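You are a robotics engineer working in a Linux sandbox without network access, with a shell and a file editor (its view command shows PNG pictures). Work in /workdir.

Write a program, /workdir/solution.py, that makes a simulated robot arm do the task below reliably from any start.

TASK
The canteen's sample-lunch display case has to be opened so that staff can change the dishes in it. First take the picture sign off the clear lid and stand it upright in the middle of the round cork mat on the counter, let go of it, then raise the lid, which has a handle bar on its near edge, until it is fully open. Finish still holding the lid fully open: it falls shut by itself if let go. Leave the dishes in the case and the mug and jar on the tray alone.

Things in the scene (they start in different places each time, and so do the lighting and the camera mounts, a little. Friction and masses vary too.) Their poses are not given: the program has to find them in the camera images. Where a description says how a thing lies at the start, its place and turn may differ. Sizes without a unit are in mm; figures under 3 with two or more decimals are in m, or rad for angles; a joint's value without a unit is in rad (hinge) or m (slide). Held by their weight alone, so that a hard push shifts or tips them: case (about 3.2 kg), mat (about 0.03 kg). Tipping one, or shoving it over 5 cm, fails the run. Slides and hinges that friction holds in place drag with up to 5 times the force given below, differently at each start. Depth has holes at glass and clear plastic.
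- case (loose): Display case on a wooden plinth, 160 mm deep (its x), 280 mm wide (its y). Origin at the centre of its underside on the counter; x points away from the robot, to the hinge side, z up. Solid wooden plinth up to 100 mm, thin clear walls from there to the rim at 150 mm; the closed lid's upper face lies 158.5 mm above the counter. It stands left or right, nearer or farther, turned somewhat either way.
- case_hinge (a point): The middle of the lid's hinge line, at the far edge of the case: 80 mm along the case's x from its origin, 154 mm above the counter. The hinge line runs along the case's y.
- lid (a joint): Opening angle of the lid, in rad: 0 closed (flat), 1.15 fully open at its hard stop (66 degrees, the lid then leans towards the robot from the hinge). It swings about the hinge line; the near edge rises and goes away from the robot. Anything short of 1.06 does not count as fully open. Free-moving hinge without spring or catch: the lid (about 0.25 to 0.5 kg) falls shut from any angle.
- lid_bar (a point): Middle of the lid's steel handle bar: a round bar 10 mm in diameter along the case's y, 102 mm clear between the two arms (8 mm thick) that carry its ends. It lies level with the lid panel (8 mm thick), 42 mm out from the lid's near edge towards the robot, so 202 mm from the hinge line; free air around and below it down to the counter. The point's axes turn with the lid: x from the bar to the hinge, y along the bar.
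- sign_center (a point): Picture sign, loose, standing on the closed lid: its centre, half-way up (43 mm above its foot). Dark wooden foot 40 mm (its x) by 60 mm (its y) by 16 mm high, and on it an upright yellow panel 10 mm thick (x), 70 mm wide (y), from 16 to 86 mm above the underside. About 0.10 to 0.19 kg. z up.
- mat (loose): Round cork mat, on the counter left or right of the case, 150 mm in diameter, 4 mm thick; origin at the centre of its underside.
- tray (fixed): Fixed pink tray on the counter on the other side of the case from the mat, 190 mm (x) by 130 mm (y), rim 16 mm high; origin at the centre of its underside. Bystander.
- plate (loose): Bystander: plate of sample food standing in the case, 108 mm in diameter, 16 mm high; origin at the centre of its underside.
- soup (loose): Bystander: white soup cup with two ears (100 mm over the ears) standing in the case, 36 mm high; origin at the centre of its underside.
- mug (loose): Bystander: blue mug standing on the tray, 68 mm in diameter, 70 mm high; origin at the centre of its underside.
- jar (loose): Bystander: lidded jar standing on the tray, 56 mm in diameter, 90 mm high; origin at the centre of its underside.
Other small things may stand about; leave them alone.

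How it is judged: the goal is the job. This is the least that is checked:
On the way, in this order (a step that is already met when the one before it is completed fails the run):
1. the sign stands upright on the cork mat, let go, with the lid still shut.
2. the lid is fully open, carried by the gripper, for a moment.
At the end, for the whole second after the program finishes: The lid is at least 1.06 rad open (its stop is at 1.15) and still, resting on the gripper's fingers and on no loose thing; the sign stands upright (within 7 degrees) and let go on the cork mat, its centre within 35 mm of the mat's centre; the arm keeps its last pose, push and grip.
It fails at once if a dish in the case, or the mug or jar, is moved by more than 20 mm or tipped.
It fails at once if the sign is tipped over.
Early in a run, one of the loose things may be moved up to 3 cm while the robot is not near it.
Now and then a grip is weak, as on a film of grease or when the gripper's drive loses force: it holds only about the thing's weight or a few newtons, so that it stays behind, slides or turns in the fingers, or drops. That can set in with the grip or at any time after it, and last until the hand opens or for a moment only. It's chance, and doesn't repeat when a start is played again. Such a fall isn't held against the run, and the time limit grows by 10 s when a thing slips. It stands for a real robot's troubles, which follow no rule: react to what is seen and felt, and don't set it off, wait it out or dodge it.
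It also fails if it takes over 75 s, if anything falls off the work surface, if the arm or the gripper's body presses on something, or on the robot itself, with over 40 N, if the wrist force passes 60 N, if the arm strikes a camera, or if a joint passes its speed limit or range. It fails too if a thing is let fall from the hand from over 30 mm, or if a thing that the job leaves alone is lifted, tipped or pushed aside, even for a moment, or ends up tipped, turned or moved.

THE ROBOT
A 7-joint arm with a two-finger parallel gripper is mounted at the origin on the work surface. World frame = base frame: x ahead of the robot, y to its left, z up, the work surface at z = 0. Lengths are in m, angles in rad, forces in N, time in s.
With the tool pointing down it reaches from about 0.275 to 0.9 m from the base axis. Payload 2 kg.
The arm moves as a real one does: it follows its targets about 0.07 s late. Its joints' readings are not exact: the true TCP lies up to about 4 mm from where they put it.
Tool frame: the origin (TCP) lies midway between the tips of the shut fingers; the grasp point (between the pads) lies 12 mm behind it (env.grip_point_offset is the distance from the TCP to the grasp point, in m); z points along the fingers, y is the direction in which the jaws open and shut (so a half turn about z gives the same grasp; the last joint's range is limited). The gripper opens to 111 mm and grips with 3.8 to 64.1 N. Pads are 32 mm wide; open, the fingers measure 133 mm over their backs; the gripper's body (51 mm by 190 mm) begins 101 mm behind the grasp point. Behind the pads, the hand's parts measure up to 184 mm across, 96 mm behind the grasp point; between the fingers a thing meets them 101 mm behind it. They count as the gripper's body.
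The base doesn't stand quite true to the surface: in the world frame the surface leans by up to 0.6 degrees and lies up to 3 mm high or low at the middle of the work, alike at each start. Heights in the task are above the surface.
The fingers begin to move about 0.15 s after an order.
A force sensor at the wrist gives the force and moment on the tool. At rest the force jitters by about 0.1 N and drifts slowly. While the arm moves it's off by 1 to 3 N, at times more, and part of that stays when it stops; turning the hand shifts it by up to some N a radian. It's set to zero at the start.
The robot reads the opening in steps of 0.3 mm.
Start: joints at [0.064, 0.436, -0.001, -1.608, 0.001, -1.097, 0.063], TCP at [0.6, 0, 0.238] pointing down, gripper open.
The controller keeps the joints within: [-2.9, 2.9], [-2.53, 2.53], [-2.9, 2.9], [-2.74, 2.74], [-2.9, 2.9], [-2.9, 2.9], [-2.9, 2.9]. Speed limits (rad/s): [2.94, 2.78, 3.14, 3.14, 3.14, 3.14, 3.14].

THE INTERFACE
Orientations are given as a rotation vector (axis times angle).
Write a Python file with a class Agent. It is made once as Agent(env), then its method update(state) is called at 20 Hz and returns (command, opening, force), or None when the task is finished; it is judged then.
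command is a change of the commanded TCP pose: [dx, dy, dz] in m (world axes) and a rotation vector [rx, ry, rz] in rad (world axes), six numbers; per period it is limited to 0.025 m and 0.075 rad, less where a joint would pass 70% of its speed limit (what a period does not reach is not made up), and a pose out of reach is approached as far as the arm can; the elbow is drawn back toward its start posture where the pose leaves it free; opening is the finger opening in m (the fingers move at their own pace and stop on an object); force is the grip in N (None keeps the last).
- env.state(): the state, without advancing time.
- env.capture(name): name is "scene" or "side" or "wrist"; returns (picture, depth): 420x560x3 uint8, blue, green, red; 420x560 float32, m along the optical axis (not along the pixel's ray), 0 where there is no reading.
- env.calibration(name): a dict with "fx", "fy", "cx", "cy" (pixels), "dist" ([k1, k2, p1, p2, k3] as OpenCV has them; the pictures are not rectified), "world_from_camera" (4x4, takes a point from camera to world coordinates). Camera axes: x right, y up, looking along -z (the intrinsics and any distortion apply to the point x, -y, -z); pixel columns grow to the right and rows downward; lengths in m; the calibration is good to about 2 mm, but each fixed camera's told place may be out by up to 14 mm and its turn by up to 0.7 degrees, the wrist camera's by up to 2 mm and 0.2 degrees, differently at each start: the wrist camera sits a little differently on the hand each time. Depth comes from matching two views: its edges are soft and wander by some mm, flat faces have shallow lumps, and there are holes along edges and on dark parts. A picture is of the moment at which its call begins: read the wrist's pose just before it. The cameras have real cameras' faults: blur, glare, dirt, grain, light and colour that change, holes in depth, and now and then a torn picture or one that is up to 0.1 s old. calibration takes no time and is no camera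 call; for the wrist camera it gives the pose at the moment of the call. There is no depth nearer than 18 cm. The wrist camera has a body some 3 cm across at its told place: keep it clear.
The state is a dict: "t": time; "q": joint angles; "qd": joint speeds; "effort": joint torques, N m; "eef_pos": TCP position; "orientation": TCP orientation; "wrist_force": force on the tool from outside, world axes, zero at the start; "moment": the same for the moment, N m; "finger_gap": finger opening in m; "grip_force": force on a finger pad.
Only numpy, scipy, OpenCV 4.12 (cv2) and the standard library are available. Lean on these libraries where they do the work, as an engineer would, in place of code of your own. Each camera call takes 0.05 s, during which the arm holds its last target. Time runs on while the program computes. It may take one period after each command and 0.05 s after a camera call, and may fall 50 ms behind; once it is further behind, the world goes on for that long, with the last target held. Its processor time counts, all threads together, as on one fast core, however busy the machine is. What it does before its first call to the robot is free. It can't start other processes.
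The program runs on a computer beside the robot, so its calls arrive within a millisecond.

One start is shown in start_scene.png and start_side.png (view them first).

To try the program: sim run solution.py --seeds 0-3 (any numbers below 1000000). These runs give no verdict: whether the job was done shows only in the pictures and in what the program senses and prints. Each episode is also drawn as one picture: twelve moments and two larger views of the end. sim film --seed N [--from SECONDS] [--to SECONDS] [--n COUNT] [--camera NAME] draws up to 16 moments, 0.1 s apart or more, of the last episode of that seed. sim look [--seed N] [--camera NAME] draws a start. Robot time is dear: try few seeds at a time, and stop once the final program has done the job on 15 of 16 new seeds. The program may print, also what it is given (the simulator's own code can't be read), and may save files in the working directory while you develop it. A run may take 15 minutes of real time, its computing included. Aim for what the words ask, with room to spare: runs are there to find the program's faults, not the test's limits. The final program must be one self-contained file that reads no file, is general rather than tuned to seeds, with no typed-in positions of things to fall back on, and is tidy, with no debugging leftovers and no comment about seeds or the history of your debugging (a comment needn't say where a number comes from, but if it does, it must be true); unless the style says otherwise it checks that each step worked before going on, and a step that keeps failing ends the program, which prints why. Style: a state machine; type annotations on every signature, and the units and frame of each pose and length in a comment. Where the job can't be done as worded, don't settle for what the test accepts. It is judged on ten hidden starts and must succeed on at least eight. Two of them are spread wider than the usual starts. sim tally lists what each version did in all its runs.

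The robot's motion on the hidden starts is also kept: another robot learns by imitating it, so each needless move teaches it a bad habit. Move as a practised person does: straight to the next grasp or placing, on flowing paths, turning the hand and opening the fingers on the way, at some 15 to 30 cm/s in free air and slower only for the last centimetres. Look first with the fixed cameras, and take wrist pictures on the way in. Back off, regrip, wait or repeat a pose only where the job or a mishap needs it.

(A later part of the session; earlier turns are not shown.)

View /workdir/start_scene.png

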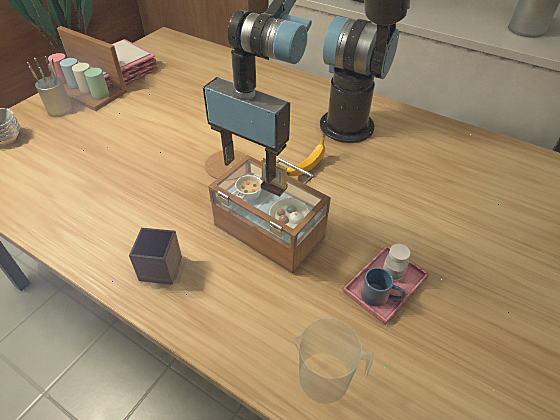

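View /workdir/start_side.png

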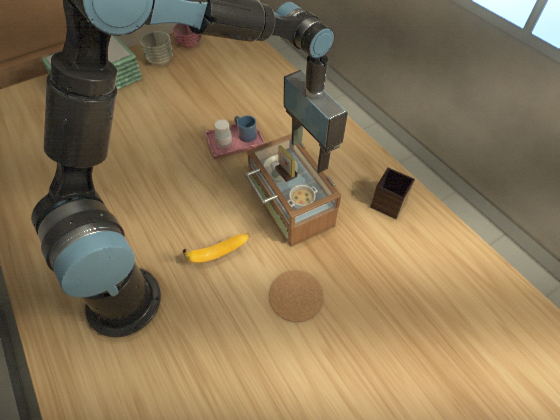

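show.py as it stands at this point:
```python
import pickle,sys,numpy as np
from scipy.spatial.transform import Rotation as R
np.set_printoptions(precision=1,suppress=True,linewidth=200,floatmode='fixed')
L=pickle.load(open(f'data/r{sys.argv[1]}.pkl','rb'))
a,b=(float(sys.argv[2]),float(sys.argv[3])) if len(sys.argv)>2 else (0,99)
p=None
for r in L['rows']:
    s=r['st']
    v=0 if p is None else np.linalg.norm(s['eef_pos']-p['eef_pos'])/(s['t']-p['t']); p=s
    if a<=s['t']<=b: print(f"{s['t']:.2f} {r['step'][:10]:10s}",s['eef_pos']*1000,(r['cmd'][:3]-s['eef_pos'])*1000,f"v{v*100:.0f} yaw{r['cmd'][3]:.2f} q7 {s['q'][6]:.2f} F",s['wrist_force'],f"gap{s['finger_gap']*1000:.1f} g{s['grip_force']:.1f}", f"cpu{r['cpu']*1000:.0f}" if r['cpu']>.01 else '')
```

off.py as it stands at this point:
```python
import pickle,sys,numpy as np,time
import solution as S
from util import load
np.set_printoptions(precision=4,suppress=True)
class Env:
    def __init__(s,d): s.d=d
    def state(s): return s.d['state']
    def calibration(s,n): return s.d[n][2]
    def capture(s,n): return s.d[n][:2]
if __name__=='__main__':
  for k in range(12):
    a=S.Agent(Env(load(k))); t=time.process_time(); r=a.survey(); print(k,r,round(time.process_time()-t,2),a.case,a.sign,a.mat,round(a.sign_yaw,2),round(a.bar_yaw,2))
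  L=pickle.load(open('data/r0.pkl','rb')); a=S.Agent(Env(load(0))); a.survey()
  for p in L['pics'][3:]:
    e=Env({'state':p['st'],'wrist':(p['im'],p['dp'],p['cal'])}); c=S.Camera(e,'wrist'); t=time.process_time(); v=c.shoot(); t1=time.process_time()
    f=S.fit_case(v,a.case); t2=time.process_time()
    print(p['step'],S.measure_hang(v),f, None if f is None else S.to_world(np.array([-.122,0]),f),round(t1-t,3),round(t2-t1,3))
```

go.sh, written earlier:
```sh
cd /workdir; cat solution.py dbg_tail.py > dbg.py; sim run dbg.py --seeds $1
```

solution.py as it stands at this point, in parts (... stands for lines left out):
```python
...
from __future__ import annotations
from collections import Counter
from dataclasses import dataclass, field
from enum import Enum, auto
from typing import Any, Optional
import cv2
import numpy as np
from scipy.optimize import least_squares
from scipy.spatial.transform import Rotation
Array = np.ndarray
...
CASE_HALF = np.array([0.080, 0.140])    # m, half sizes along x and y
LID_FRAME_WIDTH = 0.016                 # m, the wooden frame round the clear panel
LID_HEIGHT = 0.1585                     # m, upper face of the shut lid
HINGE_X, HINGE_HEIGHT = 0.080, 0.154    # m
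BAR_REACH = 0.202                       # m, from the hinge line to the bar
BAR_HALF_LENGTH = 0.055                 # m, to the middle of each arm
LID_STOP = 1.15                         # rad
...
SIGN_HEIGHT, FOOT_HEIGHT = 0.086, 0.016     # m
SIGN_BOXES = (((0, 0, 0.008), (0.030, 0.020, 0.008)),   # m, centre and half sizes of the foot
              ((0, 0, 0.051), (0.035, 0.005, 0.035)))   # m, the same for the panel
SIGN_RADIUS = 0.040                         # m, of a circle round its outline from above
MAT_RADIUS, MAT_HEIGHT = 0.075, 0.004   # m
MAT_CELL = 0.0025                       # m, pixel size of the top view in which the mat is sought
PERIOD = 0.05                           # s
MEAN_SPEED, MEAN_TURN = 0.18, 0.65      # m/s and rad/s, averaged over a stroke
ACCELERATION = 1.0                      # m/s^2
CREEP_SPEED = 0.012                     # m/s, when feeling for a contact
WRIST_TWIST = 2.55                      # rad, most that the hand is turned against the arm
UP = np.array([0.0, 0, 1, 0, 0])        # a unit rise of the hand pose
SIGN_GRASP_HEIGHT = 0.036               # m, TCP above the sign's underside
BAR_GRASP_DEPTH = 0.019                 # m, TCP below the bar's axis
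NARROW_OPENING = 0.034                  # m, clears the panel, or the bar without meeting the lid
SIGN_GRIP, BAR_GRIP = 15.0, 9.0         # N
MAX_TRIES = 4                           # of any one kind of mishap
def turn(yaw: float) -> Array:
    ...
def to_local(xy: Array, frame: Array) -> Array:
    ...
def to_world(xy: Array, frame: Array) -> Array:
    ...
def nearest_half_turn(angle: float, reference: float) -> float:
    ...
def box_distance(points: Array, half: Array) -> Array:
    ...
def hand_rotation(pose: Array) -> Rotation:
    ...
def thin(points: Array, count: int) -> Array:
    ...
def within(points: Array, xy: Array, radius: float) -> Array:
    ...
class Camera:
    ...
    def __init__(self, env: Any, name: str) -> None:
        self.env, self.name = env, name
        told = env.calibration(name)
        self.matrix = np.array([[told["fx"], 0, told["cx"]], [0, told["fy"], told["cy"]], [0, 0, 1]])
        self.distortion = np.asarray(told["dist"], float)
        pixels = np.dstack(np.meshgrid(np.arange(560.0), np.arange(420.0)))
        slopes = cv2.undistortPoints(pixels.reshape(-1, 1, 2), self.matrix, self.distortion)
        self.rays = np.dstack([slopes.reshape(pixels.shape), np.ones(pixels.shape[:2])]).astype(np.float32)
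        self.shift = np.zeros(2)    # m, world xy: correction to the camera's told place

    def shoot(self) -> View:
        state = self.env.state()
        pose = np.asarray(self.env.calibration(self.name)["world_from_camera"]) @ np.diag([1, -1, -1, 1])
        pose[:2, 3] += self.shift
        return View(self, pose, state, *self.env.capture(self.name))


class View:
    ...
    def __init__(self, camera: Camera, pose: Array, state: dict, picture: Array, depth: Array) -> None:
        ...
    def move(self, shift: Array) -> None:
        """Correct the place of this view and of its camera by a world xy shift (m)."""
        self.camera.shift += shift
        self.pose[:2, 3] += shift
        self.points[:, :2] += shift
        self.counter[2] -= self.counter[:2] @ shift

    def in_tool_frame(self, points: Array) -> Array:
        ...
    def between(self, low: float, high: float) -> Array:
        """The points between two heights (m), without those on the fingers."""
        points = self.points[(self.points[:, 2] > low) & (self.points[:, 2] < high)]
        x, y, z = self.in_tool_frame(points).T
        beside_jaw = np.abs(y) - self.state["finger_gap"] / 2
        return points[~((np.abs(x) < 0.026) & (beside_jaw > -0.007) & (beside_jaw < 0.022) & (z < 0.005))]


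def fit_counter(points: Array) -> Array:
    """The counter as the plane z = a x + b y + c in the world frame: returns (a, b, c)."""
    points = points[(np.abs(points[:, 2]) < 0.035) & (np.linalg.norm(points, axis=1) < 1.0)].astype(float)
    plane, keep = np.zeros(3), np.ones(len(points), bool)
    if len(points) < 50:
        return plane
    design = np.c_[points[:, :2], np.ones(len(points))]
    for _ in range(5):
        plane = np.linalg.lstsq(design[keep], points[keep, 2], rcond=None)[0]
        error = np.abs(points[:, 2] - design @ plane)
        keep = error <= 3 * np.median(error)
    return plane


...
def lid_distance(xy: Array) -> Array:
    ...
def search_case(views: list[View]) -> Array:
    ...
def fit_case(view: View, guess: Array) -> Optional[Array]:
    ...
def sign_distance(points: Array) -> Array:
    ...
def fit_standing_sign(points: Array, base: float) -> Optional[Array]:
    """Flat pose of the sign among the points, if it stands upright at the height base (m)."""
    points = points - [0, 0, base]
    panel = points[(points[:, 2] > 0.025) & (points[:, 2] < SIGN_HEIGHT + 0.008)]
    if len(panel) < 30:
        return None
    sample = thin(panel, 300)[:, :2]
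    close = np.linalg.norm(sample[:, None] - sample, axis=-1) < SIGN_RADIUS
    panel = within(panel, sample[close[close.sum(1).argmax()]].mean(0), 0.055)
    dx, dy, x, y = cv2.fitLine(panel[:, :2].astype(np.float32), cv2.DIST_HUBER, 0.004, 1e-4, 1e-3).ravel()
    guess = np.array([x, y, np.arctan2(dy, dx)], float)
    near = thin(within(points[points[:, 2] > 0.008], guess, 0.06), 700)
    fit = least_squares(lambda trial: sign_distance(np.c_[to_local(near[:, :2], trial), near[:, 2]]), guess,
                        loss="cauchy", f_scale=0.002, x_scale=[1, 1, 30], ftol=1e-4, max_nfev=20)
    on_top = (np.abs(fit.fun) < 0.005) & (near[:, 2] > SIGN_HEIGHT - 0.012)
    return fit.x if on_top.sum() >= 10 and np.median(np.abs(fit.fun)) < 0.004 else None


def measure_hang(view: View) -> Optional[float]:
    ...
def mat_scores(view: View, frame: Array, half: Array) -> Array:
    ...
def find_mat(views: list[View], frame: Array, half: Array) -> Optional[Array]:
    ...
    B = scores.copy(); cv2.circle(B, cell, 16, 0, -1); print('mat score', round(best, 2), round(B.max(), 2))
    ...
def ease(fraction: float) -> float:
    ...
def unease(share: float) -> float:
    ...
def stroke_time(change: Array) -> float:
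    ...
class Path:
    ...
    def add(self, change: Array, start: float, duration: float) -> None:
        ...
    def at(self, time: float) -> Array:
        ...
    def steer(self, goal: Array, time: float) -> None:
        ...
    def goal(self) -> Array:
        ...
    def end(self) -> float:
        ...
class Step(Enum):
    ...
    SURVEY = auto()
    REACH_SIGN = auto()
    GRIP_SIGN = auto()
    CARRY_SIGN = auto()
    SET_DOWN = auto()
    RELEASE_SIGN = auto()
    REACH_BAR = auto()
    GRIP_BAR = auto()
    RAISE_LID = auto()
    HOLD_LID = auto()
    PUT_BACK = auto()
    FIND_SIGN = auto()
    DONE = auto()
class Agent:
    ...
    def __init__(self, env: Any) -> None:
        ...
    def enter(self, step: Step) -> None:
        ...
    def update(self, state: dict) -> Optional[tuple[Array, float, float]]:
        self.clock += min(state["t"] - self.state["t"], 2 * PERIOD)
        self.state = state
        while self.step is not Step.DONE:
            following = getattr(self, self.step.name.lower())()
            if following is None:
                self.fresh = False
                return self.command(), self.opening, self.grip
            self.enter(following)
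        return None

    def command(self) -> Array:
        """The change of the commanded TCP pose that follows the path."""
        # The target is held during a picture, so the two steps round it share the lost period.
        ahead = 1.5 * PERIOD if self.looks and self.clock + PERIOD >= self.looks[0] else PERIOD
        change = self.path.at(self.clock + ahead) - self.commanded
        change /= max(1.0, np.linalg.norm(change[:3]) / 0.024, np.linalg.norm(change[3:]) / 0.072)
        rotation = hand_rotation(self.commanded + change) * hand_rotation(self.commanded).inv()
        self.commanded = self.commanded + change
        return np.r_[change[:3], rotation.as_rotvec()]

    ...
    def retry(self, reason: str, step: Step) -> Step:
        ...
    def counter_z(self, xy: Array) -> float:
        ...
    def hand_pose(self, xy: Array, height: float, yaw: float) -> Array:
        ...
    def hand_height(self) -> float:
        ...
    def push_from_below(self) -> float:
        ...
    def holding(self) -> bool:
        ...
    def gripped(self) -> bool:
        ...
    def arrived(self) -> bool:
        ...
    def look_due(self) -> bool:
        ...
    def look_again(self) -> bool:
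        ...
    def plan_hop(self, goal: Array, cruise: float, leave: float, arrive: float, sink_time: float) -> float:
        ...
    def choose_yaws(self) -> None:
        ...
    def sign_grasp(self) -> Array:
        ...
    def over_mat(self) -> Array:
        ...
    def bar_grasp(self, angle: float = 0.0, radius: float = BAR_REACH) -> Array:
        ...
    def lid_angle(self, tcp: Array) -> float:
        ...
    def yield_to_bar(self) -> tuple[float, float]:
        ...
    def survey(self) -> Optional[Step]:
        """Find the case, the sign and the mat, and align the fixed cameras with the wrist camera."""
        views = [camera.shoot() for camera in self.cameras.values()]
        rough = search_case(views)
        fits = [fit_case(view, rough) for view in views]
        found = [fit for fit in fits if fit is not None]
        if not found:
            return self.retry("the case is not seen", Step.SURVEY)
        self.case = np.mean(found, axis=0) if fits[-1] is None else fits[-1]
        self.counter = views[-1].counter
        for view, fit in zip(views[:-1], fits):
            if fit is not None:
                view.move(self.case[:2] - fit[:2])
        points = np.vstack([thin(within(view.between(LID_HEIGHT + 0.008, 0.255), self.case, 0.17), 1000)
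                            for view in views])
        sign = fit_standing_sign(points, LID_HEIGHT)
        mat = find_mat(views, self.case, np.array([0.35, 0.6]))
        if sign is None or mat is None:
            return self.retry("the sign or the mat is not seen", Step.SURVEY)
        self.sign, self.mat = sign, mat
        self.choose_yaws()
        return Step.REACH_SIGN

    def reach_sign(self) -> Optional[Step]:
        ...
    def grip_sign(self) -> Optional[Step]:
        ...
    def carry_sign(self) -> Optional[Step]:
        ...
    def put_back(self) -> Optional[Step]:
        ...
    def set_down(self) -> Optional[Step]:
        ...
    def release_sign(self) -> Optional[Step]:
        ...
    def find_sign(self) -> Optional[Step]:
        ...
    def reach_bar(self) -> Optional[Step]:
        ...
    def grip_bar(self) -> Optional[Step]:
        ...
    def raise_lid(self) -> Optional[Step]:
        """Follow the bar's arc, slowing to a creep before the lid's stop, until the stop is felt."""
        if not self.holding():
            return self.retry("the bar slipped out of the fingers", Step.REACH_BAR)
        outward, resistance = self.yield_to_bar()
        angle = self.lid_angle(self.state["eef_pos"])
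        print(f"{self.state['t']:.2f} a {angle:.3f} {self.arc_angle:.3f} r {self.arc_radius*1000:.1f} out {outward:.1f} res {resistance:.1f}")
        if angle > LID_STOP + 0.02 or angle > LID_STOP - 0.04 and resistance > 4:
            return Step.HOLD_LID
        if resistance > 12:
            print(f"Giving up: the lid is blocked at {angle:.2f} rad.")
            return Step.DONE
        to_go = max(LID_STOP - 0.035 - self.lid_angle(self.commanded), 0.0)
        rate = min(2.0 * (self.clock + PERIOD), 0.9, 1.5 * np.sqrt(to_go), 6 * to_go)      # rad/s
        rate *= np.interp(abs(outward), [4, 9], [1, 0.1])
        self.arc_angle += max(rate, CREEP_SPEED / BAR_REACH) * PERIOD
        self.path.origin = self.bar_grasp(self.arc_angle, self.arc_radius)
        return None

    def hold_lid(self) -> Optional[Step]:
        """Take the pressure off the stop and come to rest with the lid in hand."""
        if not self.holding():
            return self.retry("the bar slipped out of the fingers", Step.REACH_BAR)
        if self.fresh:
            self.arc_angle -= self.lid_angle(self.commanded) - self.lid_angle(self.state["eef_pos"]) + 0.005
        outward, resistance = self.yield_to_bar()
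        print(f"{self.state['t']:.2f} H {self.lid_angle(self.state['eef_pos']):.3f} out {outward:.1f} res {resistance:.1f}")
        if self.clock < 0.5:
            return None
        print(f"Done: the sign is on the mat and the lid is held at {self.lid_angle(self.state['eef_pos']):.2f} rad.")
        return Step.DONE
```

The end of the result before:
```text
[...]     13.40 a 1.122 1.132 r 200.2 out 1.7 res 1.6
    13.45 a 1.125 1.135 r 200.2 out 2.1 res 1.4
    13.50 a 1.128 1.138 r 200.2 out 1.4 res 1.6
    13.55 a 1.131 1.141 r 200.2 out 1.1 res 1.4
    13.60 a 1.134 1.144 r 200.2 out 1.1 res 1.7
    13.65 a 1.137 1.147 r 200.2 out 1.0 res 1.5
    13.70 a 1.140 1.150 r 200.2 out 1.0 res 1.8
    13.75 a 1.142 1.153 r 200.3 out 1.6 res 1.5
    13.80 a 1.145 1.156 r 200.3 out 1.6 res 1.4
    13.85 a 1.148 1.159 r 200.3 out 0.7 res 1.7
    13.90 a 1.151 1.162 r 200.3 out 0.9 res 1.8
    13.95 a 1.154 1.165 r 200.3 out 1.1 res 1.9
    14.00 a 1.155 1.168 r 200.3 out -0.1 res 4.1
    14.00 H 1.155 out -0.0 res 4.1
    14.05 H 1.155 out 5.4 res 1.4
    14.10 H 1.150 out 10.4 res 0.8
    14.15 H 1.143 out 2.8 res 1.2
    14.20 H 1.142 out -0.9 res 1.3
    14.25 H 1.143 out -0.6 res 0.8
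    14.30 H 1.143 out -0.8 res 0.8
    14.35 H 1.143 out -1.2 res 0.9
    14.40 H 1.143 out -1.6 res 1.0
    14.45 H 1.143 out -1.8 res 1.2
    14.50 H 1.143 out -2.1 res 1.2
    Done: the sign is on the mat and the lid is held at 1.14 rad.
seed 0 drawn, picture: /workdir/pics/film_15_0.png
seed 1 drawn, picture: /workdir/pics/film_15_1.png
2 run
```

```bash
cd /workdir; python3 show.py 1 2.3 4.1; echo; python3 show.py 1 5.6 8.2; echo;  python3 show.py 1 9.8 10.9
```

```text
2.30 REACH_SIGN [626.7 -32.8 288.6] [ 1.1 -1.1 -1.4] v2 yaw1.28 q7 -1.15 F [1.0 2.5 0.1] gap60.1 g0.0 
2.35 REACH_SIGN [627.2 -33.4 288.6] [ 0.9 -0.8 -1.7] v2 yaw1.30 q7 -1.17 F [0.8 2.5 0.0] gap60.1 g0.0 
2.40 REACH_SIGN [627.6 -34.0 288.6] [ 0.7 -0.6 -3.3] v1 yaw1.31 q7 -1.20 F [0.9 2.2 0.4] gap60.1 g0.0 
2.45 REACH_SIGN [628.0 -34.4 288.4] [ 0.5 -0.3 -6.1] v1 yaw1.32 q7 -1.21 F [0.7 2.0 0.4] gap60.1 g0.0 
2.50 REACH_SIGN [628.3 -34.5 287.7] [ 0.3 -0.4 -9.5] v2 yaw1.32 q7 -1.23 F [0.5 2.9 0.5] gap60.1 g0.0 
2.55 REACH_SIGN [629.3 -34.6 285.8] [ -0.7  -0.3 -15.8] v4 yaw1.33 q7 -1.24 F [0.7 2.7 0.7] gap60.1 g0.0 
2.60 REACH_SIGN [630.0 -35.0 282.1] [ -1.5   0.1 -15.3] v8 yaw1.33 q7 -1.24 F [0.5 2.8 1.6] gap60.1 g0.0 cpu73
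2.70 REACH_SIGN [628.5 -35.8 270.4] [ -0.4   0.8 -17.9] v12 yaw1.34 q7 -1.25 F [ 0.4  1.9 -0.5] gap60.1 g0.0 
2.75 REACH_SIGN [628.0 -35.8 266.2] [ -0.2   0.7 -21.6] v8 yaw1.34 q7 -1.25 F [-0.0  2.0  2.6] gap60.1 g0.0 
2.80 REACH_SIGN [629.5 -35.5 258.9] [ -2.1   0.3 -22.1] v15 yaw1.35 q7 -1.26 F [1.3 2.3 1.9] gap60.1 g0.0 
2.85 REACH_SIGN [629.1 -35.2 249.1] [ -1.8   0.0 -20.0] v20 yaw1.35 q7 -1.26 F [ 1.3  2.2 -0.1] gap60.1 g0.0 
2.90 REACH_SIGN [627.6 -35.2 239.7] [ -0.3  -0.0 -17.8] v19 yaw1.36 q7 -1.27 F [-0.2  2.7 -0.5] gap53.6 g0.0 
2.95 REACH_SIGN [626.8 -35.2 231.2] [  0.4  -0.0 -16.0] v17 yaw1.36 q7 -1.27 F [-0.5  2.1 -0.1] gap42.7 g0.0 
3.00 REACH_SIGN [626.7 -35.3 223.6] [  0.5   0.1 -14.2] v15 yaw1.36 q7 -1.28 F [ 0.1  2.1 -0.5] gap37.0 g0.0 
3.05 REACH_SIGN [626.8 -35.4 216.7] [  0.4   0.2 -12.2] v14 yaw1.36 q7 -1.28 F [ 0.7  1.8 -0.7] gap35.1 g0.0 
3.10 REACH_SIGN [626.9 -35.6 210.5] [ 0.4  0.3 -9.7] v12 yaw1.36 q7 -1.28 F [ 0.5  2.2 -0.7] gap34.3 g0.0 
3.15 REACH_SIGN [626.9 -35.6 205.3] [ 0.3  0.3 -6.9] v11 yaw1.36 q7 -1.28 F [ 0.9  2.6 -0.3] gap34.0 g0.0 
3.20 REACH_SIGN [626.8 -35.4 201.1] [ 0.4  0.2 -3.8] v8 yaw1.36 q7 -1.28 F [ 1.1  2.3 -1.0] gap34.0 g0.0 
3.25 GRIP_SIGN  [626.8 -35.3 198.2] [ 0.4  0.1 -1.0] v6 yaw1.36 q7 -1.28 F [ 1.0  2.7 -1.2] gap34.0 g0.0 
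3.30 GRIP_SIGN  [626.8 -35.3 196.7] [0.4 0.0 0.6] v3 yaw1.36 q7 -1.28 F [ 0.5  2.3 -0.7] gap34.0 g0.0 cpu130
3.45 GRIP_SIGN  [626.7 -35.2 196.4] [ 0.5 -0.1  0.8] v0 yaw1.36 q7 -1.28 F [0.4 2.5 0.2] gap27.7 g0.0 
3.50 GRIP_SIGN  [626.9 -35.1 196.5] [ 0.4 -0.2  0.7] v0 yaw1.36 q7 -1.28 F [ 3.3  2.4 -0.3] gap16.0 g0.3 
3.55 CARRY_SIGN [627.0 -35.2 196.7] [ 0.2 -0.1  1.8] v1 yaw1.36 q7 -1.28 F [ 1.3  3.0 -1.4] gap9.8 g15.0 
3.60 CARRY_SIGN [627.0 -35.4 196.9] [0.3 0.1 5.1] v1 yaw1.36 q7 -1.29 F [ 1.0  2.5 -2.2] gap9.8 g15.0 
3.65 CARRY_SIGN [627.0 -35.5 197.5] [0.2 0.3 9.8] v1 yaw1.36 q7 -1.29 F [ 0.8  2.4 -3.0] gap9.8 g15.0 
3.70 CARRY_SIGN [626.6 -35.5 199.5] [ 0.7  0.2 14.1] v4 yaw1.36 q7 -1.29 F [ 0.6  2.2 -3.7] gap9.8 g15.0 
3.75 CARRY_SIGN [626.2 -35.3 203.6] [ 1.0  0.1 16.5] v8 yaw1.36 q7 -1.29 F [ 1.3  2.6 -3.3] gap9.8 g15.0 
3.80 CARRY_SIGN [626.4 -35.2 209.8] [ 0.8 -0.2 16.0] v12 yaw1.36 q7 -1.29 F [ 1.0  2.5 -2.6] gap9.8 g15.0 
3.85 CARRY_SIGN [627.0 -35.2 217.1] [-0.0 -2.3 13.9] v15 yaw1.36 q7 -1.29 F [ 1.0  2.7 -2.2] gap9.8 g15.0 
3.90 CARRY_SIGN [627.7 -35.3 224.5] [-0.9 -3.4  7.2] v15 yaw1.36 q7 -1.30 F [ 0.3  2.9 -1.4] gap9.8 g15.0 cpu33
4.00 CARRY_SIGN [628.7 -36.8 234.3] [-2.7 -9.3 -2.6] v10 yaw1.37 q7 -1.30 F [ 0.6  2.5 -0.5] gap9.8 g15.0 
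4.05 CARRY_SIGN [628.6 -37.6 235.0] [ -3.2 -13.7  -3.2] v2 yaw1.38 q7 -1.31 F [ 0.4  4.2 -1.3] gap9.8 g15.0 
4.10 CARRY_SIGN [627.9 -40.7 234.6] [ -3.2 -16.8  -2.9] v6 yaw1.39 q7 -1.33 F [ 0.6  4.2 -1.9] gap9.8 g15.0 

5.60 CARRY_SIGN [ 586.7 -381.4  224.7] [ -0.8 -14.2 -17.4] v18 yaw1.89 q7 -2.32 F [-0.4  3.4 -1.2] gap9.8 g15.0 
5.65 CARRY_SIGN [ 585.8 -388.7  219.0] [ -0.5 -11.9 -20.2] v19 yaw1.90 q7 -2.33 F [ 0.6  2.7 -1.7] gap9.8 g15.0 
5.70 CARRY_SIGN [ 585.1 -395.1  212.0] [ -0.3  -9.6 -22.5] v19 yaw1.90 q7 -2.35 F [-0.6  2.0 -1.5] gap9.8 g15.0 
5.75 CARRY_SIGN [ 584.9 -400.5  204.1] [ -0.5  -7.2 -24.7] v19 yaw1.91 q7 -2.37 F [-0.1  3.5 -1.1] gap9.8 g15.0 
5.80 CARRY_SIGN [ 585.2 -404.8  194.9] [ -1.0  -5.0 -26.3] v20 yaw1.91 q7 -2.38 F [ 0.4  2.2 -1.2] gap9.8 g15.0 
5.85 CARRY_SIGN [ 585.3 -407.7  184.6] [ -1.3  -3.1 -27.3] v21 yaw1.91 q7 -2.38 F [ 0.0  2.4 -1.4] gap9.8 g15.0 
5.90 CARRY_SIGN [ 585.1 -409.6  173.5] [ -1.0  -1.3 -33.6] v22 yaw1.91 q7 -2.39 F [-0.6  3.1 -1.6] gap9.8 g15.0 
5.95 CARRY_SIGN [ 584.9 -411.0  161.9] [ -0.7  -0.2 -27.8] v23 yaw1.91 q7 -2.39 F [-0.9  3.3 -0.7] gap9.8 g15.0 cpu78
6.05 CARRY_SIGN [ 582.9 -410.9  138.5] [  2.1  -2.0 -27.3] v24 yaw1.91 q7 -2.40 F [-0.0  2.6 -3.5] gap9.8 g15.0 
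6.10 CARRY_SIGN [ 582.5 -410.4  132.2] [  3.1  -3.5 -31.9] v13 yaw1.91 q7 -2.40 F [-2.1  4.9  0.7] gap9.8 g15.0 
6.15 CARRY_SIGN [ 585.9 -412.9  122.7] [  0.2  -2.0 -32.6] v21 yaw1.91 q7 -2.40 F [1.1 3.1 0.3] gap9.8 g15.0 
6.20 CARRY_SIGN [ 587.8 -414.7  109.5] [ -1.3  -1.0 -29.0] v27 yaw1.91 q7 -2.40 F [ 0.4  3.3 -1.3] gap9.8 g15.0 
6.25 CARRY_SIGN [ 587.1 -414.9   96.2] [ -0.6  -1.0 -24.2] v27 yaw1.91 q7 -2.40 F [-0.0  3.8 -1.9] gap9.8 g15.0 
6.30 CARRY_SIGN [ 586.5 -415.0   84.3] [  0.1  -0.9 -19.8] v24 yaw1.91 q7 -2.40 F [ 0.1  3.1 -3.2] gap9.8 g15.0 
6.35 CARRY_SIGN [ 586.3 -415.4   74.2] [  0.2  -0.5 -16.1] v20 yaw1.91 q7 -2.40 F [-0.5  2.8 -3.0] gap9.8 g15.0 
6.40 CARRY_SIGN [ 586.3 -415.6   65.9] [  0.2  -0.3 -12.9] v17 yaw1.91 q7 -2.40 F [-0.0  3.7 -2.1] gap9.8 g15.0 
6.45 CARRY_SIGN [ 586.3 -415.7   59.3] [  0.3  -0.2 -10.0] v13 yaw1.91 q7 -2.40 F [ 0.4  3.0 -2.8] gap9.8 g15.0 
6.50 CARRY_SIGN [ 586.3 -415.7   54.1] [ 0.2 -0.2 -7.1] v10 yaw1.91 q7 -2.40 F [ 0.4  2.6 -2.7] gap9.8 g15.0 
6.55 CARRY_SIGN [ 586.4 -415.8   50.3] [ 0.2 -0.1 -4.2] v8 yaw1.91 q7 -2.40 F [ 0.1  3.8 -2.1] gap9.8 g15.0 
6.60 SET_DOWN   [ 586.5 -415.9   47.8] [ 0.1  0.0 -2.2] v5 yaw1.91 q7 -2.40 F [ 0.2  3.2 -2.6] gap9.8 g15.0 
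6.65 SET_DOWN   [ 586.5 -416.1   46.5] [ 0.1  0.2 -1.6] v3 yaw1.91 q7 -2.40 F [ 0.2  3.1 -2.1] gap9.8 g15.0 
6.70 SET_DOWN   [ 586.7 -416.2   46.2] [-0.1  0.3 -1.9] v1 yaw1.91 q7 -2.40 F [-0.1  3.0 -1.6] gap9.8 g15.0 
6.75 SET_DOWN   [ 586.8 -416.3   46.2] [-0.3  0.4 -2.4] v0 yaw1.91 q7 -2.40 F [ 0.2  3.2 -1.4] gap9.8 g15.0 
6.80 SET_DOWN   [ 587.0 -416.4   46.1] [-0.4  0.5 -2.9] v0 yaw1.91 q7 -2.40 F [ 0.1  3.3 -1.6] gap9.8 g15.0 
6.85 SET_DOWN   [ 587.0 -416.5   45.7] [-0.5  0.6 -3.1] v1 yaw1.91 q7 -2.40 F [ 0.1  3.4 -1.5] gap9.8 g15.0 
6.90 SET_DOWN   [ 587.0 -416.4   44.9] [-0.4  0.5 -3.0] v1 yaw1.91 q7 -2.40 F [ 0.2  3.2 -1.6] gap9.8 g15.0 
6.95 SET_DOWN   [ 586.9 -416.3   44.0] [-0.3  0.4 -2.7] v2 yaw1.91 q7 -2.40 F [-0.1  3.4 -1.4] gap9.8 g15.0 
7.00 RELEASE_SI [ 586.8 -416.2   43.0] [-0.2  0.3  0.0] v2 yaw1.91 q7 -2.40 F [0.5 3.5 2.3] gap9.8 g15.0 
7.05 RELEASE_SI [ 586.7 -416.3   43.0] [-0.1  0.4  0.1] v0 yaw1.91 q7 -2.40 F [-1.6  6.8 16.2] gap9.8 g15.0 cpu62
7.15 RELEASE_SI [ 586.8 -416.2   43.1] [-0.2  0.3 -0.0] v0 yaw1.91 q7 -2.40 F [-0.3  3.6  3.5] gap9.8 g15.0 
7.20 RELEASE_SI [ 586.7 -416.1   43.0] [-0.2  0.2  0.0] v0 yaw1.91 q7 -2.40 F [0.1 2.9 0.1] gap16.3 g0.0 
7.25 REACH_BAR  [ 586.7 -416.0   43.0] [-0.1  0.1  1.3] v0 yaw1.91 q7 -2.40 F [ 0.1  3.0 -0.1] gap26.7 g0.0 
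7.30 REACH_BAR  [ 586.6 -416.0   43.0] [0.0 0.1 5.0] v0 yaw1.91 q7 -2.41 F [ 0.0  2.8 -0.1] gap31.6 g0.0 
7.35 REACH_BAR  [ 586.3 -415.9   43.2] [ 0.2 -0.0 10.9] v1 yaw1.91 q7 -2.41 F [-0.0  2.6 -0.5] gap33.2 g0.0 
7.40 REACH_BAR  [ 585.6 -415.3   44.6] [ 0.9 -0.6 17.6] v3 yaw1.91 q7 -2.41 F [ 0.0  2.7 -1.2] gap33.7 g0.0 
7.45 REACH_BAR  [ 585.0 -414.8   48.5] [ 1.6 -1.1 23.8] v8 yaw1.91 q7 -2.41 F [-0.1  3.4 -1.1] gap34.0 g0.0 
7.50 REACH_BAR  [ 584.8 -414.7   55.6] [ 1.8 -1.2 28.3] v14 yaw1.91 q7 -2.41 F [-0.1  3.0 -0.9] gap34.0 g0.0 
7.55 REACH_BAR  [ 585.0 -415.0   65.6] [ 1.6 -0.9 31.1] v20 yaw1.91 q7 -2.41 F [-0.4  2.4 -1.1] gap34.0 g0.0 
7.60 REACH_BAR  [ 585.4 -415.5   77.9] [ 1.2 -0.4 32.5] v24 yaw1.91 q7 -2.41 F [-0.1  3.1 -1.2] gap34.0 g0.0 
7.65 REACH_BAR  [ 585.7 -416.0   91.4] [ 0.8  0.6 40.0] v27 yaw1.91 q7 -2.41 F [-0.4  2.2 -0.3] gap34.0 g0.0 
7.70 REACH_BAR  [ 585.7 -416.2  106.0] [ 0.5  1.4 32.3] v29 yaw1.91 q7 -2.41 F [-0.0  2.1 -1.1] gap34.0 g0.0 cpu60
7.80 REACH_BAR  [ 587.7 -416.9  135.4] [-2.7  6.5 26.5] v29 yaw1.91 q7 -2.42 F [-0.2  2.5  3.8] gap34.0 g0.0 
7.85 REACH_BAR  [ 588.2 -416.8  143.0] [-4.5 10.7 32.3] v15 yaw1.91 q7 -2.42 F [ 1.1  2.1 -1.8] gap34.0 g0.0 
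7.90 REACH_BAR  [ 584.5 -413.0  152.9] [-2.1 11.7 31.8] v22 yaw1.91 q7 -2.42 F [-0.7  2.7 -1.8] gap34.0 g0.0 
7.95 REACH_BAR  [ 581.9 -408.7  166.7] [-1.1 13.1 25.5] v29 yaw1.91 q7 -2.41 F [0.2 3.0 0.9] gap34.0 g0.0 
8.00 REACH_BAR  [ 581.8 -404.7  180.2] [-2.9 15.7 17.2] v28 yaw1.91 q7 -2.41 F [-0.9  3.1  1.4] gap34.0 g0.0 
8.05 REACH_BAR  [ 582.2 -399.7  191.3] [-5.5 18.1  8.9] v24 yaw1.91 q7 -2.41 F [-0.3  3.2  1.2] gap34.0 g0.0 
8.10 REACH_BAR  [ 581.3 -393.4  198.7] [-6.9 20.0  2.1] v20 yaw1.91 q7 -2.40 F [-0.0  2.6  2.3] gap34.0 g0.0 
8.15 REACH_BAR  [ 578.9 -385.7  202.4] [-7.1 21.2 -1.6] v18 yaw1.91 q7 -2.40 F [0.6 2.2 1.7] gap34.0 g0.0 
8.20 REACH_BAR  [ 575.8 -377.0  203.0] [-6.7 22.2 -2.2] v19 yaw1.91 q7 -2.39 F [-0.0  3.7  0.3] gap34.0 g0.0 

9.80 REACH_BAR  [479.9 -40.4 198.9] [-1.3  2.6 -9.2] v6 yaw1.91 q7 -1.91 F [-0.4  3.0  1.2] gap34.0 g0.0 
9.85 REACH_BAR  [479.6 -38.6 196.5] [ -1.0   0.8 -14.7] v6 yaw1.91 q7 -1.90 F [-0.2  3.3  0.9] gap34.0 g0.0 
9.90 REACH_BAR  [479.5 -37.8 192.6] [ -1.0  -0.3 -13.8] v8 yaw1.91 q7 -1.90 F [-0.5  3.5  1.1] gap34.0 g0.0 cpu33
10.00 REACH_BAR  [478.1 -38.1 181.7] [ -0.2  -2.0 -15.1] v11 yaw1.91 q7 -1.90 F [ 0.2  3.4 -1.0] gap34.0 g0.0 
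10.05 REACH_BAR  [477.6 -38.6 177.8] [ -0.1  -2.8 -17.4] v8 yaw1.91 q7 -1.90 F [0.2 3.5 2.2] gap34.0 g0.0 
10.10 REACH_BAR  [479.2 -39.6 171.6] [ -2.1  -3.0 -16.9] v13 yaw1.91 q7 -1.90 F [1.6 3.3 0.9] gap34.0 g0.0 
10.15 REACH_BAR  [478.9 -41.0 163.6] [ -1.9  -2.4 -14.2] v16 yaw1.91 q7 -1.91 F [0.7 2.9 0.7] gap34.0 g0.0 
10.20 REACH_BAR  [477.1 -42.4 156.2] [ -0.3  -1.3 -11.2] v16 yaw1.91 q7 -1.91 F [-0.0  3.2  0.0] gap34.0 g0.0 
10.25 REACH_BAR  [476.0 -43.6 149.9] [ 0.8 -0.2 -8.5] v13 yaw1.91 q7 -1.91 F [-0.1  2.9 -0.2] gap34.0 g0.0 
10.30 REACH_BAR  [475.8 -44.4 144.9] [ 1.0  0.7 -6.0] v10 yaw1.91 q7 -1.92 F [ 0.8  2.4 -0.6] gap34.0 g0.0 
10.35 REACH_BAR  [476.0 -44.9 141.0] [ 0.9  1.1 -3.5] v8 yaw1.91 q7 -1.92 F [ 0.2  2.5 -0.3] gap34.0 g0.0 
10.40 GRIP_BAR   [476.1 -44.9 138.4] [ 0.7  1.1 -1.1] v5 yaw1.91 q7 -1.92 F [ 0.3  2.9 -0.5] gap34.0 g0.0 
10.45 GRIP_BAR   [476.3 -44.7 136.9] [0.6 0.9 0.4] v3 yaw1.91 q7 -1.92 F [0.2 3.2 0.0] gap34.0 g0.0 
10.50 GRIP_BAR   [476.4 -44.4 136.5] [0.4 0.6 0.8] v1 yaw1.91 q7 -1.92 F [0.6 3.3 0.0] gap34.0 g0.0 
10.55 GRIP_BAR   [476.3 -44.2 136.6] [0.5 0.4 0.7] v0 yaw1.91 q7 -1.92 F [ 0.3  3.2 -0.0] gap34.0 g0.0 
10.60 GRIP_BAR   [476.1 -44.0 136.6] [0.7 0.3 0.6] v1 yaw1.91 q7 -1.92 F [ 0.4  3.3 -0.0] gap27.7 g0.0 
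10.65 GRIP_BAR   [476.7 -43.8 136.7] [0.7 0.2 0.5] v1 yaw1.91 q7 -1.92 F [11.4 10.1 -6.4] gap16.3 g8.0 
10.70 RAISE_LID  [479.0 -43.2 137.3] [-1.7 -0.4  1.0] v5 yaw1.91 q7 -1.92 F [-0.8  0.1 -3.1] gap9.8 g9.0 
10.75 RAISE_LID  [479.0 -43.3 137.6] [-1.6 -0.3  2.7] v1 yaw1.91 q7 -1.92 F [ 2.9  5.1 -2.6] gap9.8 g9.0 
10.80 RAISE_LID  [479.0 -43.2 138.1] [-1.3 -0.2  4.8] v1 yaw1.91 q7 -1.93 F [ 4.7  4.6 -2.5] gap9.8 g9.0 
10.85 RAISE_LID  [479.0 -43.2 139.4] [-1.0 -0.1  6.5] v2 yaw1.91 q7 -1.93 F [ 5.5  4.9 -2.5] gap9.8 g9.0 
10.90 RAISE_LID  [479.0 -43.2 141.5] [-0.6 -0.0  8.1] v4 yaw1.91 q7 -1.93 F [ 5.3  4.7 -2.5] gap9.8 g9.0
```

```bash
cd /workdir; python3 - <<'E'
s=open('solution.py').read()
def rep(a,b):
    global s
    assert s.count(a)==1,(s.count(a),a); s=s.replace(a,b)
rep('''        self.shift = np.zeros(2)    # m, world xy: correction to the camera's told place
''','''        self.offset = np.zeros(3)   # m, camera axes: correction to its told place
''')
rep("        pose[:2, 3] += self.shift\n","        pose[:3, 3] += pose[:3, :3] @ self.offset\n")
rep("        self.camera.shift += shift\n","        self.camera.offset += shift @ self.pose[:2, :3]\n")
rep('''def fit_counter(''','''def align_with_fingers(view: View) -> None:
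    """Shift a wrist view along the jaws so that the open pads appear where they are."""
    x, y, z = view.in_tool_frame(view.points).T
    error = y + view.state["finger_gap"] / 2    # m, from the pad that faces the camera
    on_pad = (np.abs(x) < 0.009) & (np.abs(error) < 0.005) & (z > -0.03) & (z < -0.006)
    if on_pad.sum() >= 50:
        print('pad', on_pad.sum(), np.median(error[on_pad]))
        jaw_axis = Rotation.from_rotvec(view.state["orientation"]).apply([0, 1, 0])
        view.move(-np.median(error[on_pad]) * jaw_axis[:2])


def fit_counter(''')
rep('''        rough = search_case(views)
''','''        align_with_fingers(views[-1])
        rough = search_case(views)
''')
rep('''    near = thin(within(points[points[:, 2] > 0.008], guess, 0.06), 700)
''','''    near = thin(within(points[points[:, 2] > 0.008], guess, 0.06), 500)
    slides = np.mgrid[-0.024:0.025:0.003, -0.004:0.005:0.004, 0:1].reshape(3, -1).T     # m, sign frame
    misfit = sign_distance(np.c_[to_local(near[:, :2], guess), near[:, 2]] - slides[:, None])
    guess[:2] = to_world(slides[np.log1p((misfit / 0.002) ** 2).sum(1).argmin(), :2], guess)
''')
rep('''        self.clock += min(state["t"] - self.state["t"], 2 * PERIOD)
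''','''        self.clock += PERIOD
''')
rep('''        # The target is held during a picture, so the two steps round it share the lost period.
        ahead = 1.5 * PERIOD if self.looks and self.clock + PERIOD >= self.looks[0] else PERIOD
        change = self.path.at(self.clock + ahead) - self.commanded
''','''        change = self.path.at(self.clock + PERIOD) - self.commanded
''')
rep('''        print(f"{self.state['t']:.2f} a {angle:.3f} {self.arc_angle:.3f} r {self.arc_radius*1000:.1f} out {outward:.1f} res {resistance:.1f}")
''','')
rep('''        print(f"{self.state['t']:.2f} H {self.lid_angle(self.state['eef_pos']):.3f} out {outward:.1f} res {resistance:.1f}")
''','')
rep('''        to_go = max(LID_STOP - 0.035 - self.lid_angle(self.commanded), 0.0)
        rate = min(2.0 * (self.clock + PERIOD), 0.9, 1.5 * np.sqrt(to_go), 6 * to_go)      # rad/s
        rate *= np.interp(abs(outward), [4, 9], [1, 0.1])
''','''        to_go = max(LID_STOP - 0.02 - self.lid_angle(self.commanded), 0.0)
        rate = min(2.0 * (self.clock + PERIOD), 0.9, 1.3 * np.sqrt(to_go))     # rad/s
        rate *= np.interp(outward, [-11, -6, 14, 22], [0, 1, 1, 0])     # a pull would soon lift the case
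''')
rep('''            self.arc_angle -= self.lid_angle(self.commanded) - self.lid_angle(self.state["eef_pos"]) + 0.005
        outward, resistance = self.yield_to_bar()
''','''            self.arc_angle -= self.lid_angle(self.commanded) - self.lid_angle(self.state["eef_pos"])
        if self.clock < 0.2:
            self.arc_angle -= 0.0015
        self.yield_to_bar()
''')
open('solution.py','w').write(s)
E
python3 off.py | grep -v score
cat > summ.py <<'E'
import pickle,sys,numpy as np
import solution as S
for k in sys.argv[1:]:
    L=pickle.load(open(f'data/r{k}.pkl','rb')); rows=L['rows']; out=[]; V=L.get('vars')
    F=np.array([r['st']['wrist_force'] for r in rows]); st=[r['step'] for r in rows]
    i=0
    while i<len(rows):
        j=i
        while j<len(rows) and st[j]==st[i]: j+=1
        d=F[i:j+1]-F[i]; out.append(f"{st[i][:9]}@{rows[i]['st']['t']:.1f}:{np.linalg.norm(d,axis=1).max():.0f}N"); i=j
    print(k,' '.join(out))
    if V is None: continue
    o=[];res=[];ang=[]
    for r in rows:
        if r['step'] in('RAISE_LID','HOLD_LID','DONE'):
            a=np.arccos(np.clip((.08-S.to_local(r['st']['eef_pos'][:2],V['case'])[0])/.202,-1,1)); f=r['st']['wrist_force']-V['bar_zero']; al=(f[:2]@S.turn(V['case'][2]))[0]
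            o.append(f[2]*np.sin(a)-al*np.cos(a)); res.append(-(al*np.sin(a)+f[2]*np.cos(a))); ang.append(a)
    if o: print(f"    outward {min(o):.1f}..{max(o):.1f} end {o[-1]:.1f}; resist max {max(res):.1f} end {res[-1]:.1f}; angle max {max(ang):.3f} end {ang[-1]:.3f}; radius {V['arc_radius']*1000:.1f}; |q7|max {max(abs(r['st']['q'][6]) for r in rows):.2f}")
E
bash go.sh 2-7; python3 summ.py 3 4 5 6 7 8
```

```text
pad 403 0.00028781515596427304
0 Step.REACH_SIGN 0.48 [0.6    0.1039 0.3354] [0.5979 0.129  0.0643] [ 0.6452 -0.1927] 0.06 -1.24
pad 421 -0.0012941488223423142
1 Step.REACH_SIGN 0.49 [0.5936 0.0018 0.3401] [ 0.6292 -0.0346  1.3545] [ 0.5615 -0.4021] 1.35 1.91
pad 410 -0.00034736224716269
2 Step.REACH_SIGN 0.48 [0.6079 0.0611 0.1175] [0.5937 0.1152 0.0902] [ 0.5703 -0.2605] 0.09 -1.45
pad 426 -0.0002229595403577013
3 Step.REACH_SIGN 0.59 [0.5775 0.026  0.1733] [ 0.5758  0.1096 -0.1381] [ 0.5718 -0.2897] -0.14 -1.4
pad 397 -0.0005128220053207538
4 Step.REACH_SIGN 0.5 [ 0.604   0.0515 -0.1014] [0.5848 0.1335 1.5056] [ 0.5278 -0.2775] 1.51 1.47
pad 405 0.0002742981372843914
5 Step.REACH_SIGN 0.5 [0.5735 0.1597 0.1755] [ 0.5441  0.2249 -1.1145] [0.3511 0.397 ] -1.11 -1.4
pad 389 -8.049514159977345e-05
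6 Step.REACH_SIGN 0.49 [ 0.5579 -0.0446  0.1631] [ 0.5407 -0.0173  0.393 ] [0.4188 0.277 ] 0.39 1.73
pad 434 -0.000145029074236986
7 Step.REACH_SIGN 0.5 [0.5482 0.1157 0.2062] [0.5087 0.1365 1.1164] [0.4642 0.4072] 1.12 1.78
pad 362 0.0006440849506552729
8 Step.REACH_SIGN 0.49 [ 0.5403 -0.0419  0.1436] [0.5115 0.0119 1.5156] [0.4202 0.3171] 1.52 1.71
pad 493 -0.0009688375692538456
9 Step.REACH_SIGN 0.49 [0.5489 0.1276 0.5088] [ 0.492   0.1785 -0.6185] [0.3877 0.3497] -0.62 -1.06
pad 426 -0.001413735795920204
10 Step.REACH_SIGN 0.49 [ 0.5631 -0.1211 -0.3386] [ 0.5391 -0.19   -0.3302] [ 0.378  -0.3608] -0.33 1.23
pad 432 0.00031292207178516135
11 Step.REACH_SIGN 0.51 [ 0.5909 -0.0561 -0.6426] [ 0.6212 -0.0533 -1.0796] [0.6411 0.3029] -1.08 0.93
pad 403 0.00028781515596427304
REACH_SIGN None [0.599  0.1036 0.3349] [0.4838 0.0636] 0.008 0.011
CARRY_SIGN 0.03621009533514429 [0.5996 0.1028 0.3349] [0.4843 0.0627] 0.008 0.012
CARRY_SIGN 0.03623687663717915 [0.5995 0.103  0.3322] [0.4842 0.0632] 0.008 0.012
CARRY_SIGN 0.03619224735821945 None None 0.009 0.0
REACH_BAR None None None 0.008 0.0
REACH_BAR None [0.5994 0.1028 0.3406] [0.4844 0.0621] 0.008 0.011
seed 2: ran (13.82 s, 0.37 s of it while the program computed)
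  peaks (forces smoothed over 0.04 s; joint_speed as a share of its limit): {'wrist_N': 12.02, 'joint_speed': 0.21}
  printed:
    data/r3.pkl
    pad 447 -0.00031021698381054896
    mat score 1.12 0.36
    mat score 0.78 0.26
    hang 0.036030510752394454
    hang 0.03599312561429377
    mat score 0.5 0.15
    mat [ 0.5876 -0.2854] [ 0.5851 -0.2804]
    placed [ 0.5878 -0.2856 -1.3778]
    case [0.5773 0.0258 0.1811] [0.5775 0.0258 0.1756]
    Done: the sign is on the mat and the lid is held at 1.14 rad.
seed 3: ran (13.97 s, 0.33 s of it while the program computed)
  peaks (forces smoothed over 0.04 s; joint_speed as a share of its limit): {'wrist_N': 18.89, 'joint_speed': 0.45}
  printed:
    data/r4.pkl
    pad 418 -0.0005258675280929437
    mat score 1.27 0.31
    mat score 1.0 0.22
    hang 0.03593173186089712
    hang 0.035987989112221126
    mat score 0.57 0.19
    mat [ 0.5927 -0.2681] [ 0.5927 -0.2706]
    placed [ 0.5921 -0.2671 -1.4176]
    case [0.6068 0.0591 0.1231] [0.6079 0.0607 0.1169]
    Done: the sign is on the mat and the lid is held at 1.14 rad.
seed 4: ran (15.73 s, 0.33 s of it while the program computed)
  peaks (forces smoothed over 0.04 s; joint_speed as a share of its limit): {'wrist_N': 21.08, 'joint_speed': 0.26}
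  printed:
    data/r6.pkl
    pad 432 -0.0006062133364690657
    mat score 1.07 0.31
    mat score 0.81 0.25
    hang 0.035755730499065136
    hang 0.03585117205626846
    mat score 0.54 0.16
    mat [ 0.5481 -0.2857] [ 0.5456 -0.2882]
    placed [ 0.5476 -0.2863  1.4705]
    case [ 0.6028  0.0501 -0.1036] [ 0.6039  0.0508 -0.1002]
    Done: the sign is on the mat and the lid is held at 1.14 rad.
seed 5: ran (14.12 s, 0.33 s of it while the program computed)
  peaks (forces smoothed over 0.04 s; joint_speed as a share of its limit): {'wrist_N': 22.07, 'joint_speed': 0.43}
  printed:
    data/r5.pkl
    pad 417 0.000379763860473524
    mat score 0.92 0.39
    mat score 0.98 0.25
    hang 0.03702769333683478
    hang 0.037027789468021426
    mat score 0.6 0.17
    mat [0.3208 0.4055] [0.3508 0.3955]
    placed [ 0.3214  0.4053 -1.4349]
    case [0.5702 0.1581 0.1769] [0.5739 0.1599 0.1702]
    Done: the sign is on the mat and the lid is held at 1.14 rad.
seed 6: ran (13.62 s, 0.12 s of it while the program computed)
  peaks (forces smoothed over 0.04 s; joint_speed as a share of its limit): {'wrist_N': 17.21, 'joint_speed': 0.3}
  printed:
    data/r7.pkl
    pad 384 -8.523530592403905e-05
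    mat score 1.04 0.3
    mat score 1.06 0.18
    hang 0.034809787216504365
    hang 0.03471738852543966
    mat score 0.55 0.14
    mat [0.4434 0.2769] [0.4184 0.2769]
    placed [ 0.4424  0.2774 -1.4095]
    case [ 0.5584 -0.046   0.1679] [ 0.5581 -0.0446  0.1649]
    Done: the sign is on the mat and the lid is held at 1.13 rad.
seed 7: ran (14.32 s, 0.12 s of it while the program computed)
  peaks (forces smoothed over 0.04 s; joint_speed as a share of its limit): {'wrist_N': 11.77, 'joint_speed': 0.23}
  printed:
    data/r8.pkl
    pad 454 -0.00014660350902979957
    mat score 0.72 0.33
    mat score 0.76 0.22
    hang 0.0374758408823873
    hang 0.03750180500228767
    mat score 0.47 0.18
    mat [0.4471 0.4049] [0.4496 0.3999]
    placed [ 0.4457  0.4051 -1.3609]
    case [0.5451 0.113  0.1939] [0.5483 0.1158 0.2053]
    Done: the sign is on the mat and the lid is held at 1.14 rad.
seed 2 drawn, picture: /workdir/pics/film_21_2.png
seed 3 drawn, picture: /workdir/pics/film_21_3.png
seed 4 drawn, picture: /workdir/pics/film_21_4.png
seed 5 drawn, picture: /workdir/pics/film_21_5.png
seed 6 drawn, picture: /workdir/pics/film_21_6.png
seed 7 drawn, picture: /workdir/pics/film_21_7.png
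6 run
3 REACH_SIG@0.1:3N GRIP_SIGN@2.2:1N CARRY_SIG@2.5:2N SET_DOWN@5.7:16N RELEASE_S@6.1:15N REACH_BAR@6.3:3N GRIP_BAR@9.2:3N RAISE_LID@9.5:11N HOLD_LID@12.0:11N DONE@12.5:0N
    outward -7.9..10.0 end 2.8; resist max 4.5 end 0.9; angle max 1.149 end 1.144; radius 200.1; |q7|max 1.49
4 REACH_SIG@0.1:2N GRIP_SIGN@2.2:1N CARRY_SIG@2.5:2N SET_DOWN@5.8:27N RELEASE_S@6.2:24N REACH_BAR@6.5:3N GRIP_BAR@9.4:3N RAISE_LID@9.7:10N HOLD_LID@12.1:10N DONE@12.7:0N
    outward -9.1..10.0 end -2.0; resist max 4.7 end 0.8; angle max 1.145 end 1.142; radius 198.6; |q7|max 2.00
5 REACH_SIG@0.1:2N GRIP_SIGN@3.1:2N CARRY_SIG@3.4:3N SET_DOWN@5.9:19N RELEASE_S@6.6:18N REACH_BAR@6.8:2N GRIP_BAR@9.6:3N RAISE_LID@9.9:9N HOLD_LID@12.3:9N DONE@12.8:0N
    outward -7.0..7.1 end 1.2; resist max 4.1 end 1.3; angle max 1.148 end 1.141; radius 198.3; |q7|max 2.33
6 REACH_SIG@0.1:3N GRIP_SIGN@3.7:2N CARRY_SIG@4.0:3N SET_DOWN@7.4:20N RELEASE_S@7.8:18N REACH_BAR@8.1:3N GRIP_BAR@11.1:4N RAISE_LID@11.4:11N HOLD_LID@13.9:11N DONE@14.4:0N
    outward -7.7..11.1 end -0.3; resist max 4.6 end 0.5; angle max 1.146 end 1.141; radius 201.5; |q7|max 1.91
7 REACH_SIG@0.0:2N GRIP_SIGN@1.8:2N CARRY_SIG@2.1:4N SET_DOWN@5.2:19N RELEASE_S@5.8:17N REACH_BAR@6.0:2N GRIP_BAR@9.0:2N RAISE_LID@9.3:10N HOLD_LID@11.8:13N DONE@12.3:0N
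    outward -3.2..12.0 end 4.1; resist max 4.8 end 0.8; angle max 1.144 end 1.133; radius 206.8; |q7|max 1.87
8 REACH_SIG@0.0:2N GRIP_SIGN@2.9:1N CARRY_SIG@3.2:3N SET_DOWN@5.8:14N RELEASE_S@6.5:12N REACH_BAR@6.7:2N GRIP_BAR@9.6:3N RAISE_LID@9.9:10N HOLD_LID@12.5:12N DONE@13.0:0N
    outward -6.6..11.7 end 3.2; resist max 4.6 end 0.6; angle max 1.153 end 1.144; radius 203.6; |q7|max 1.52
```

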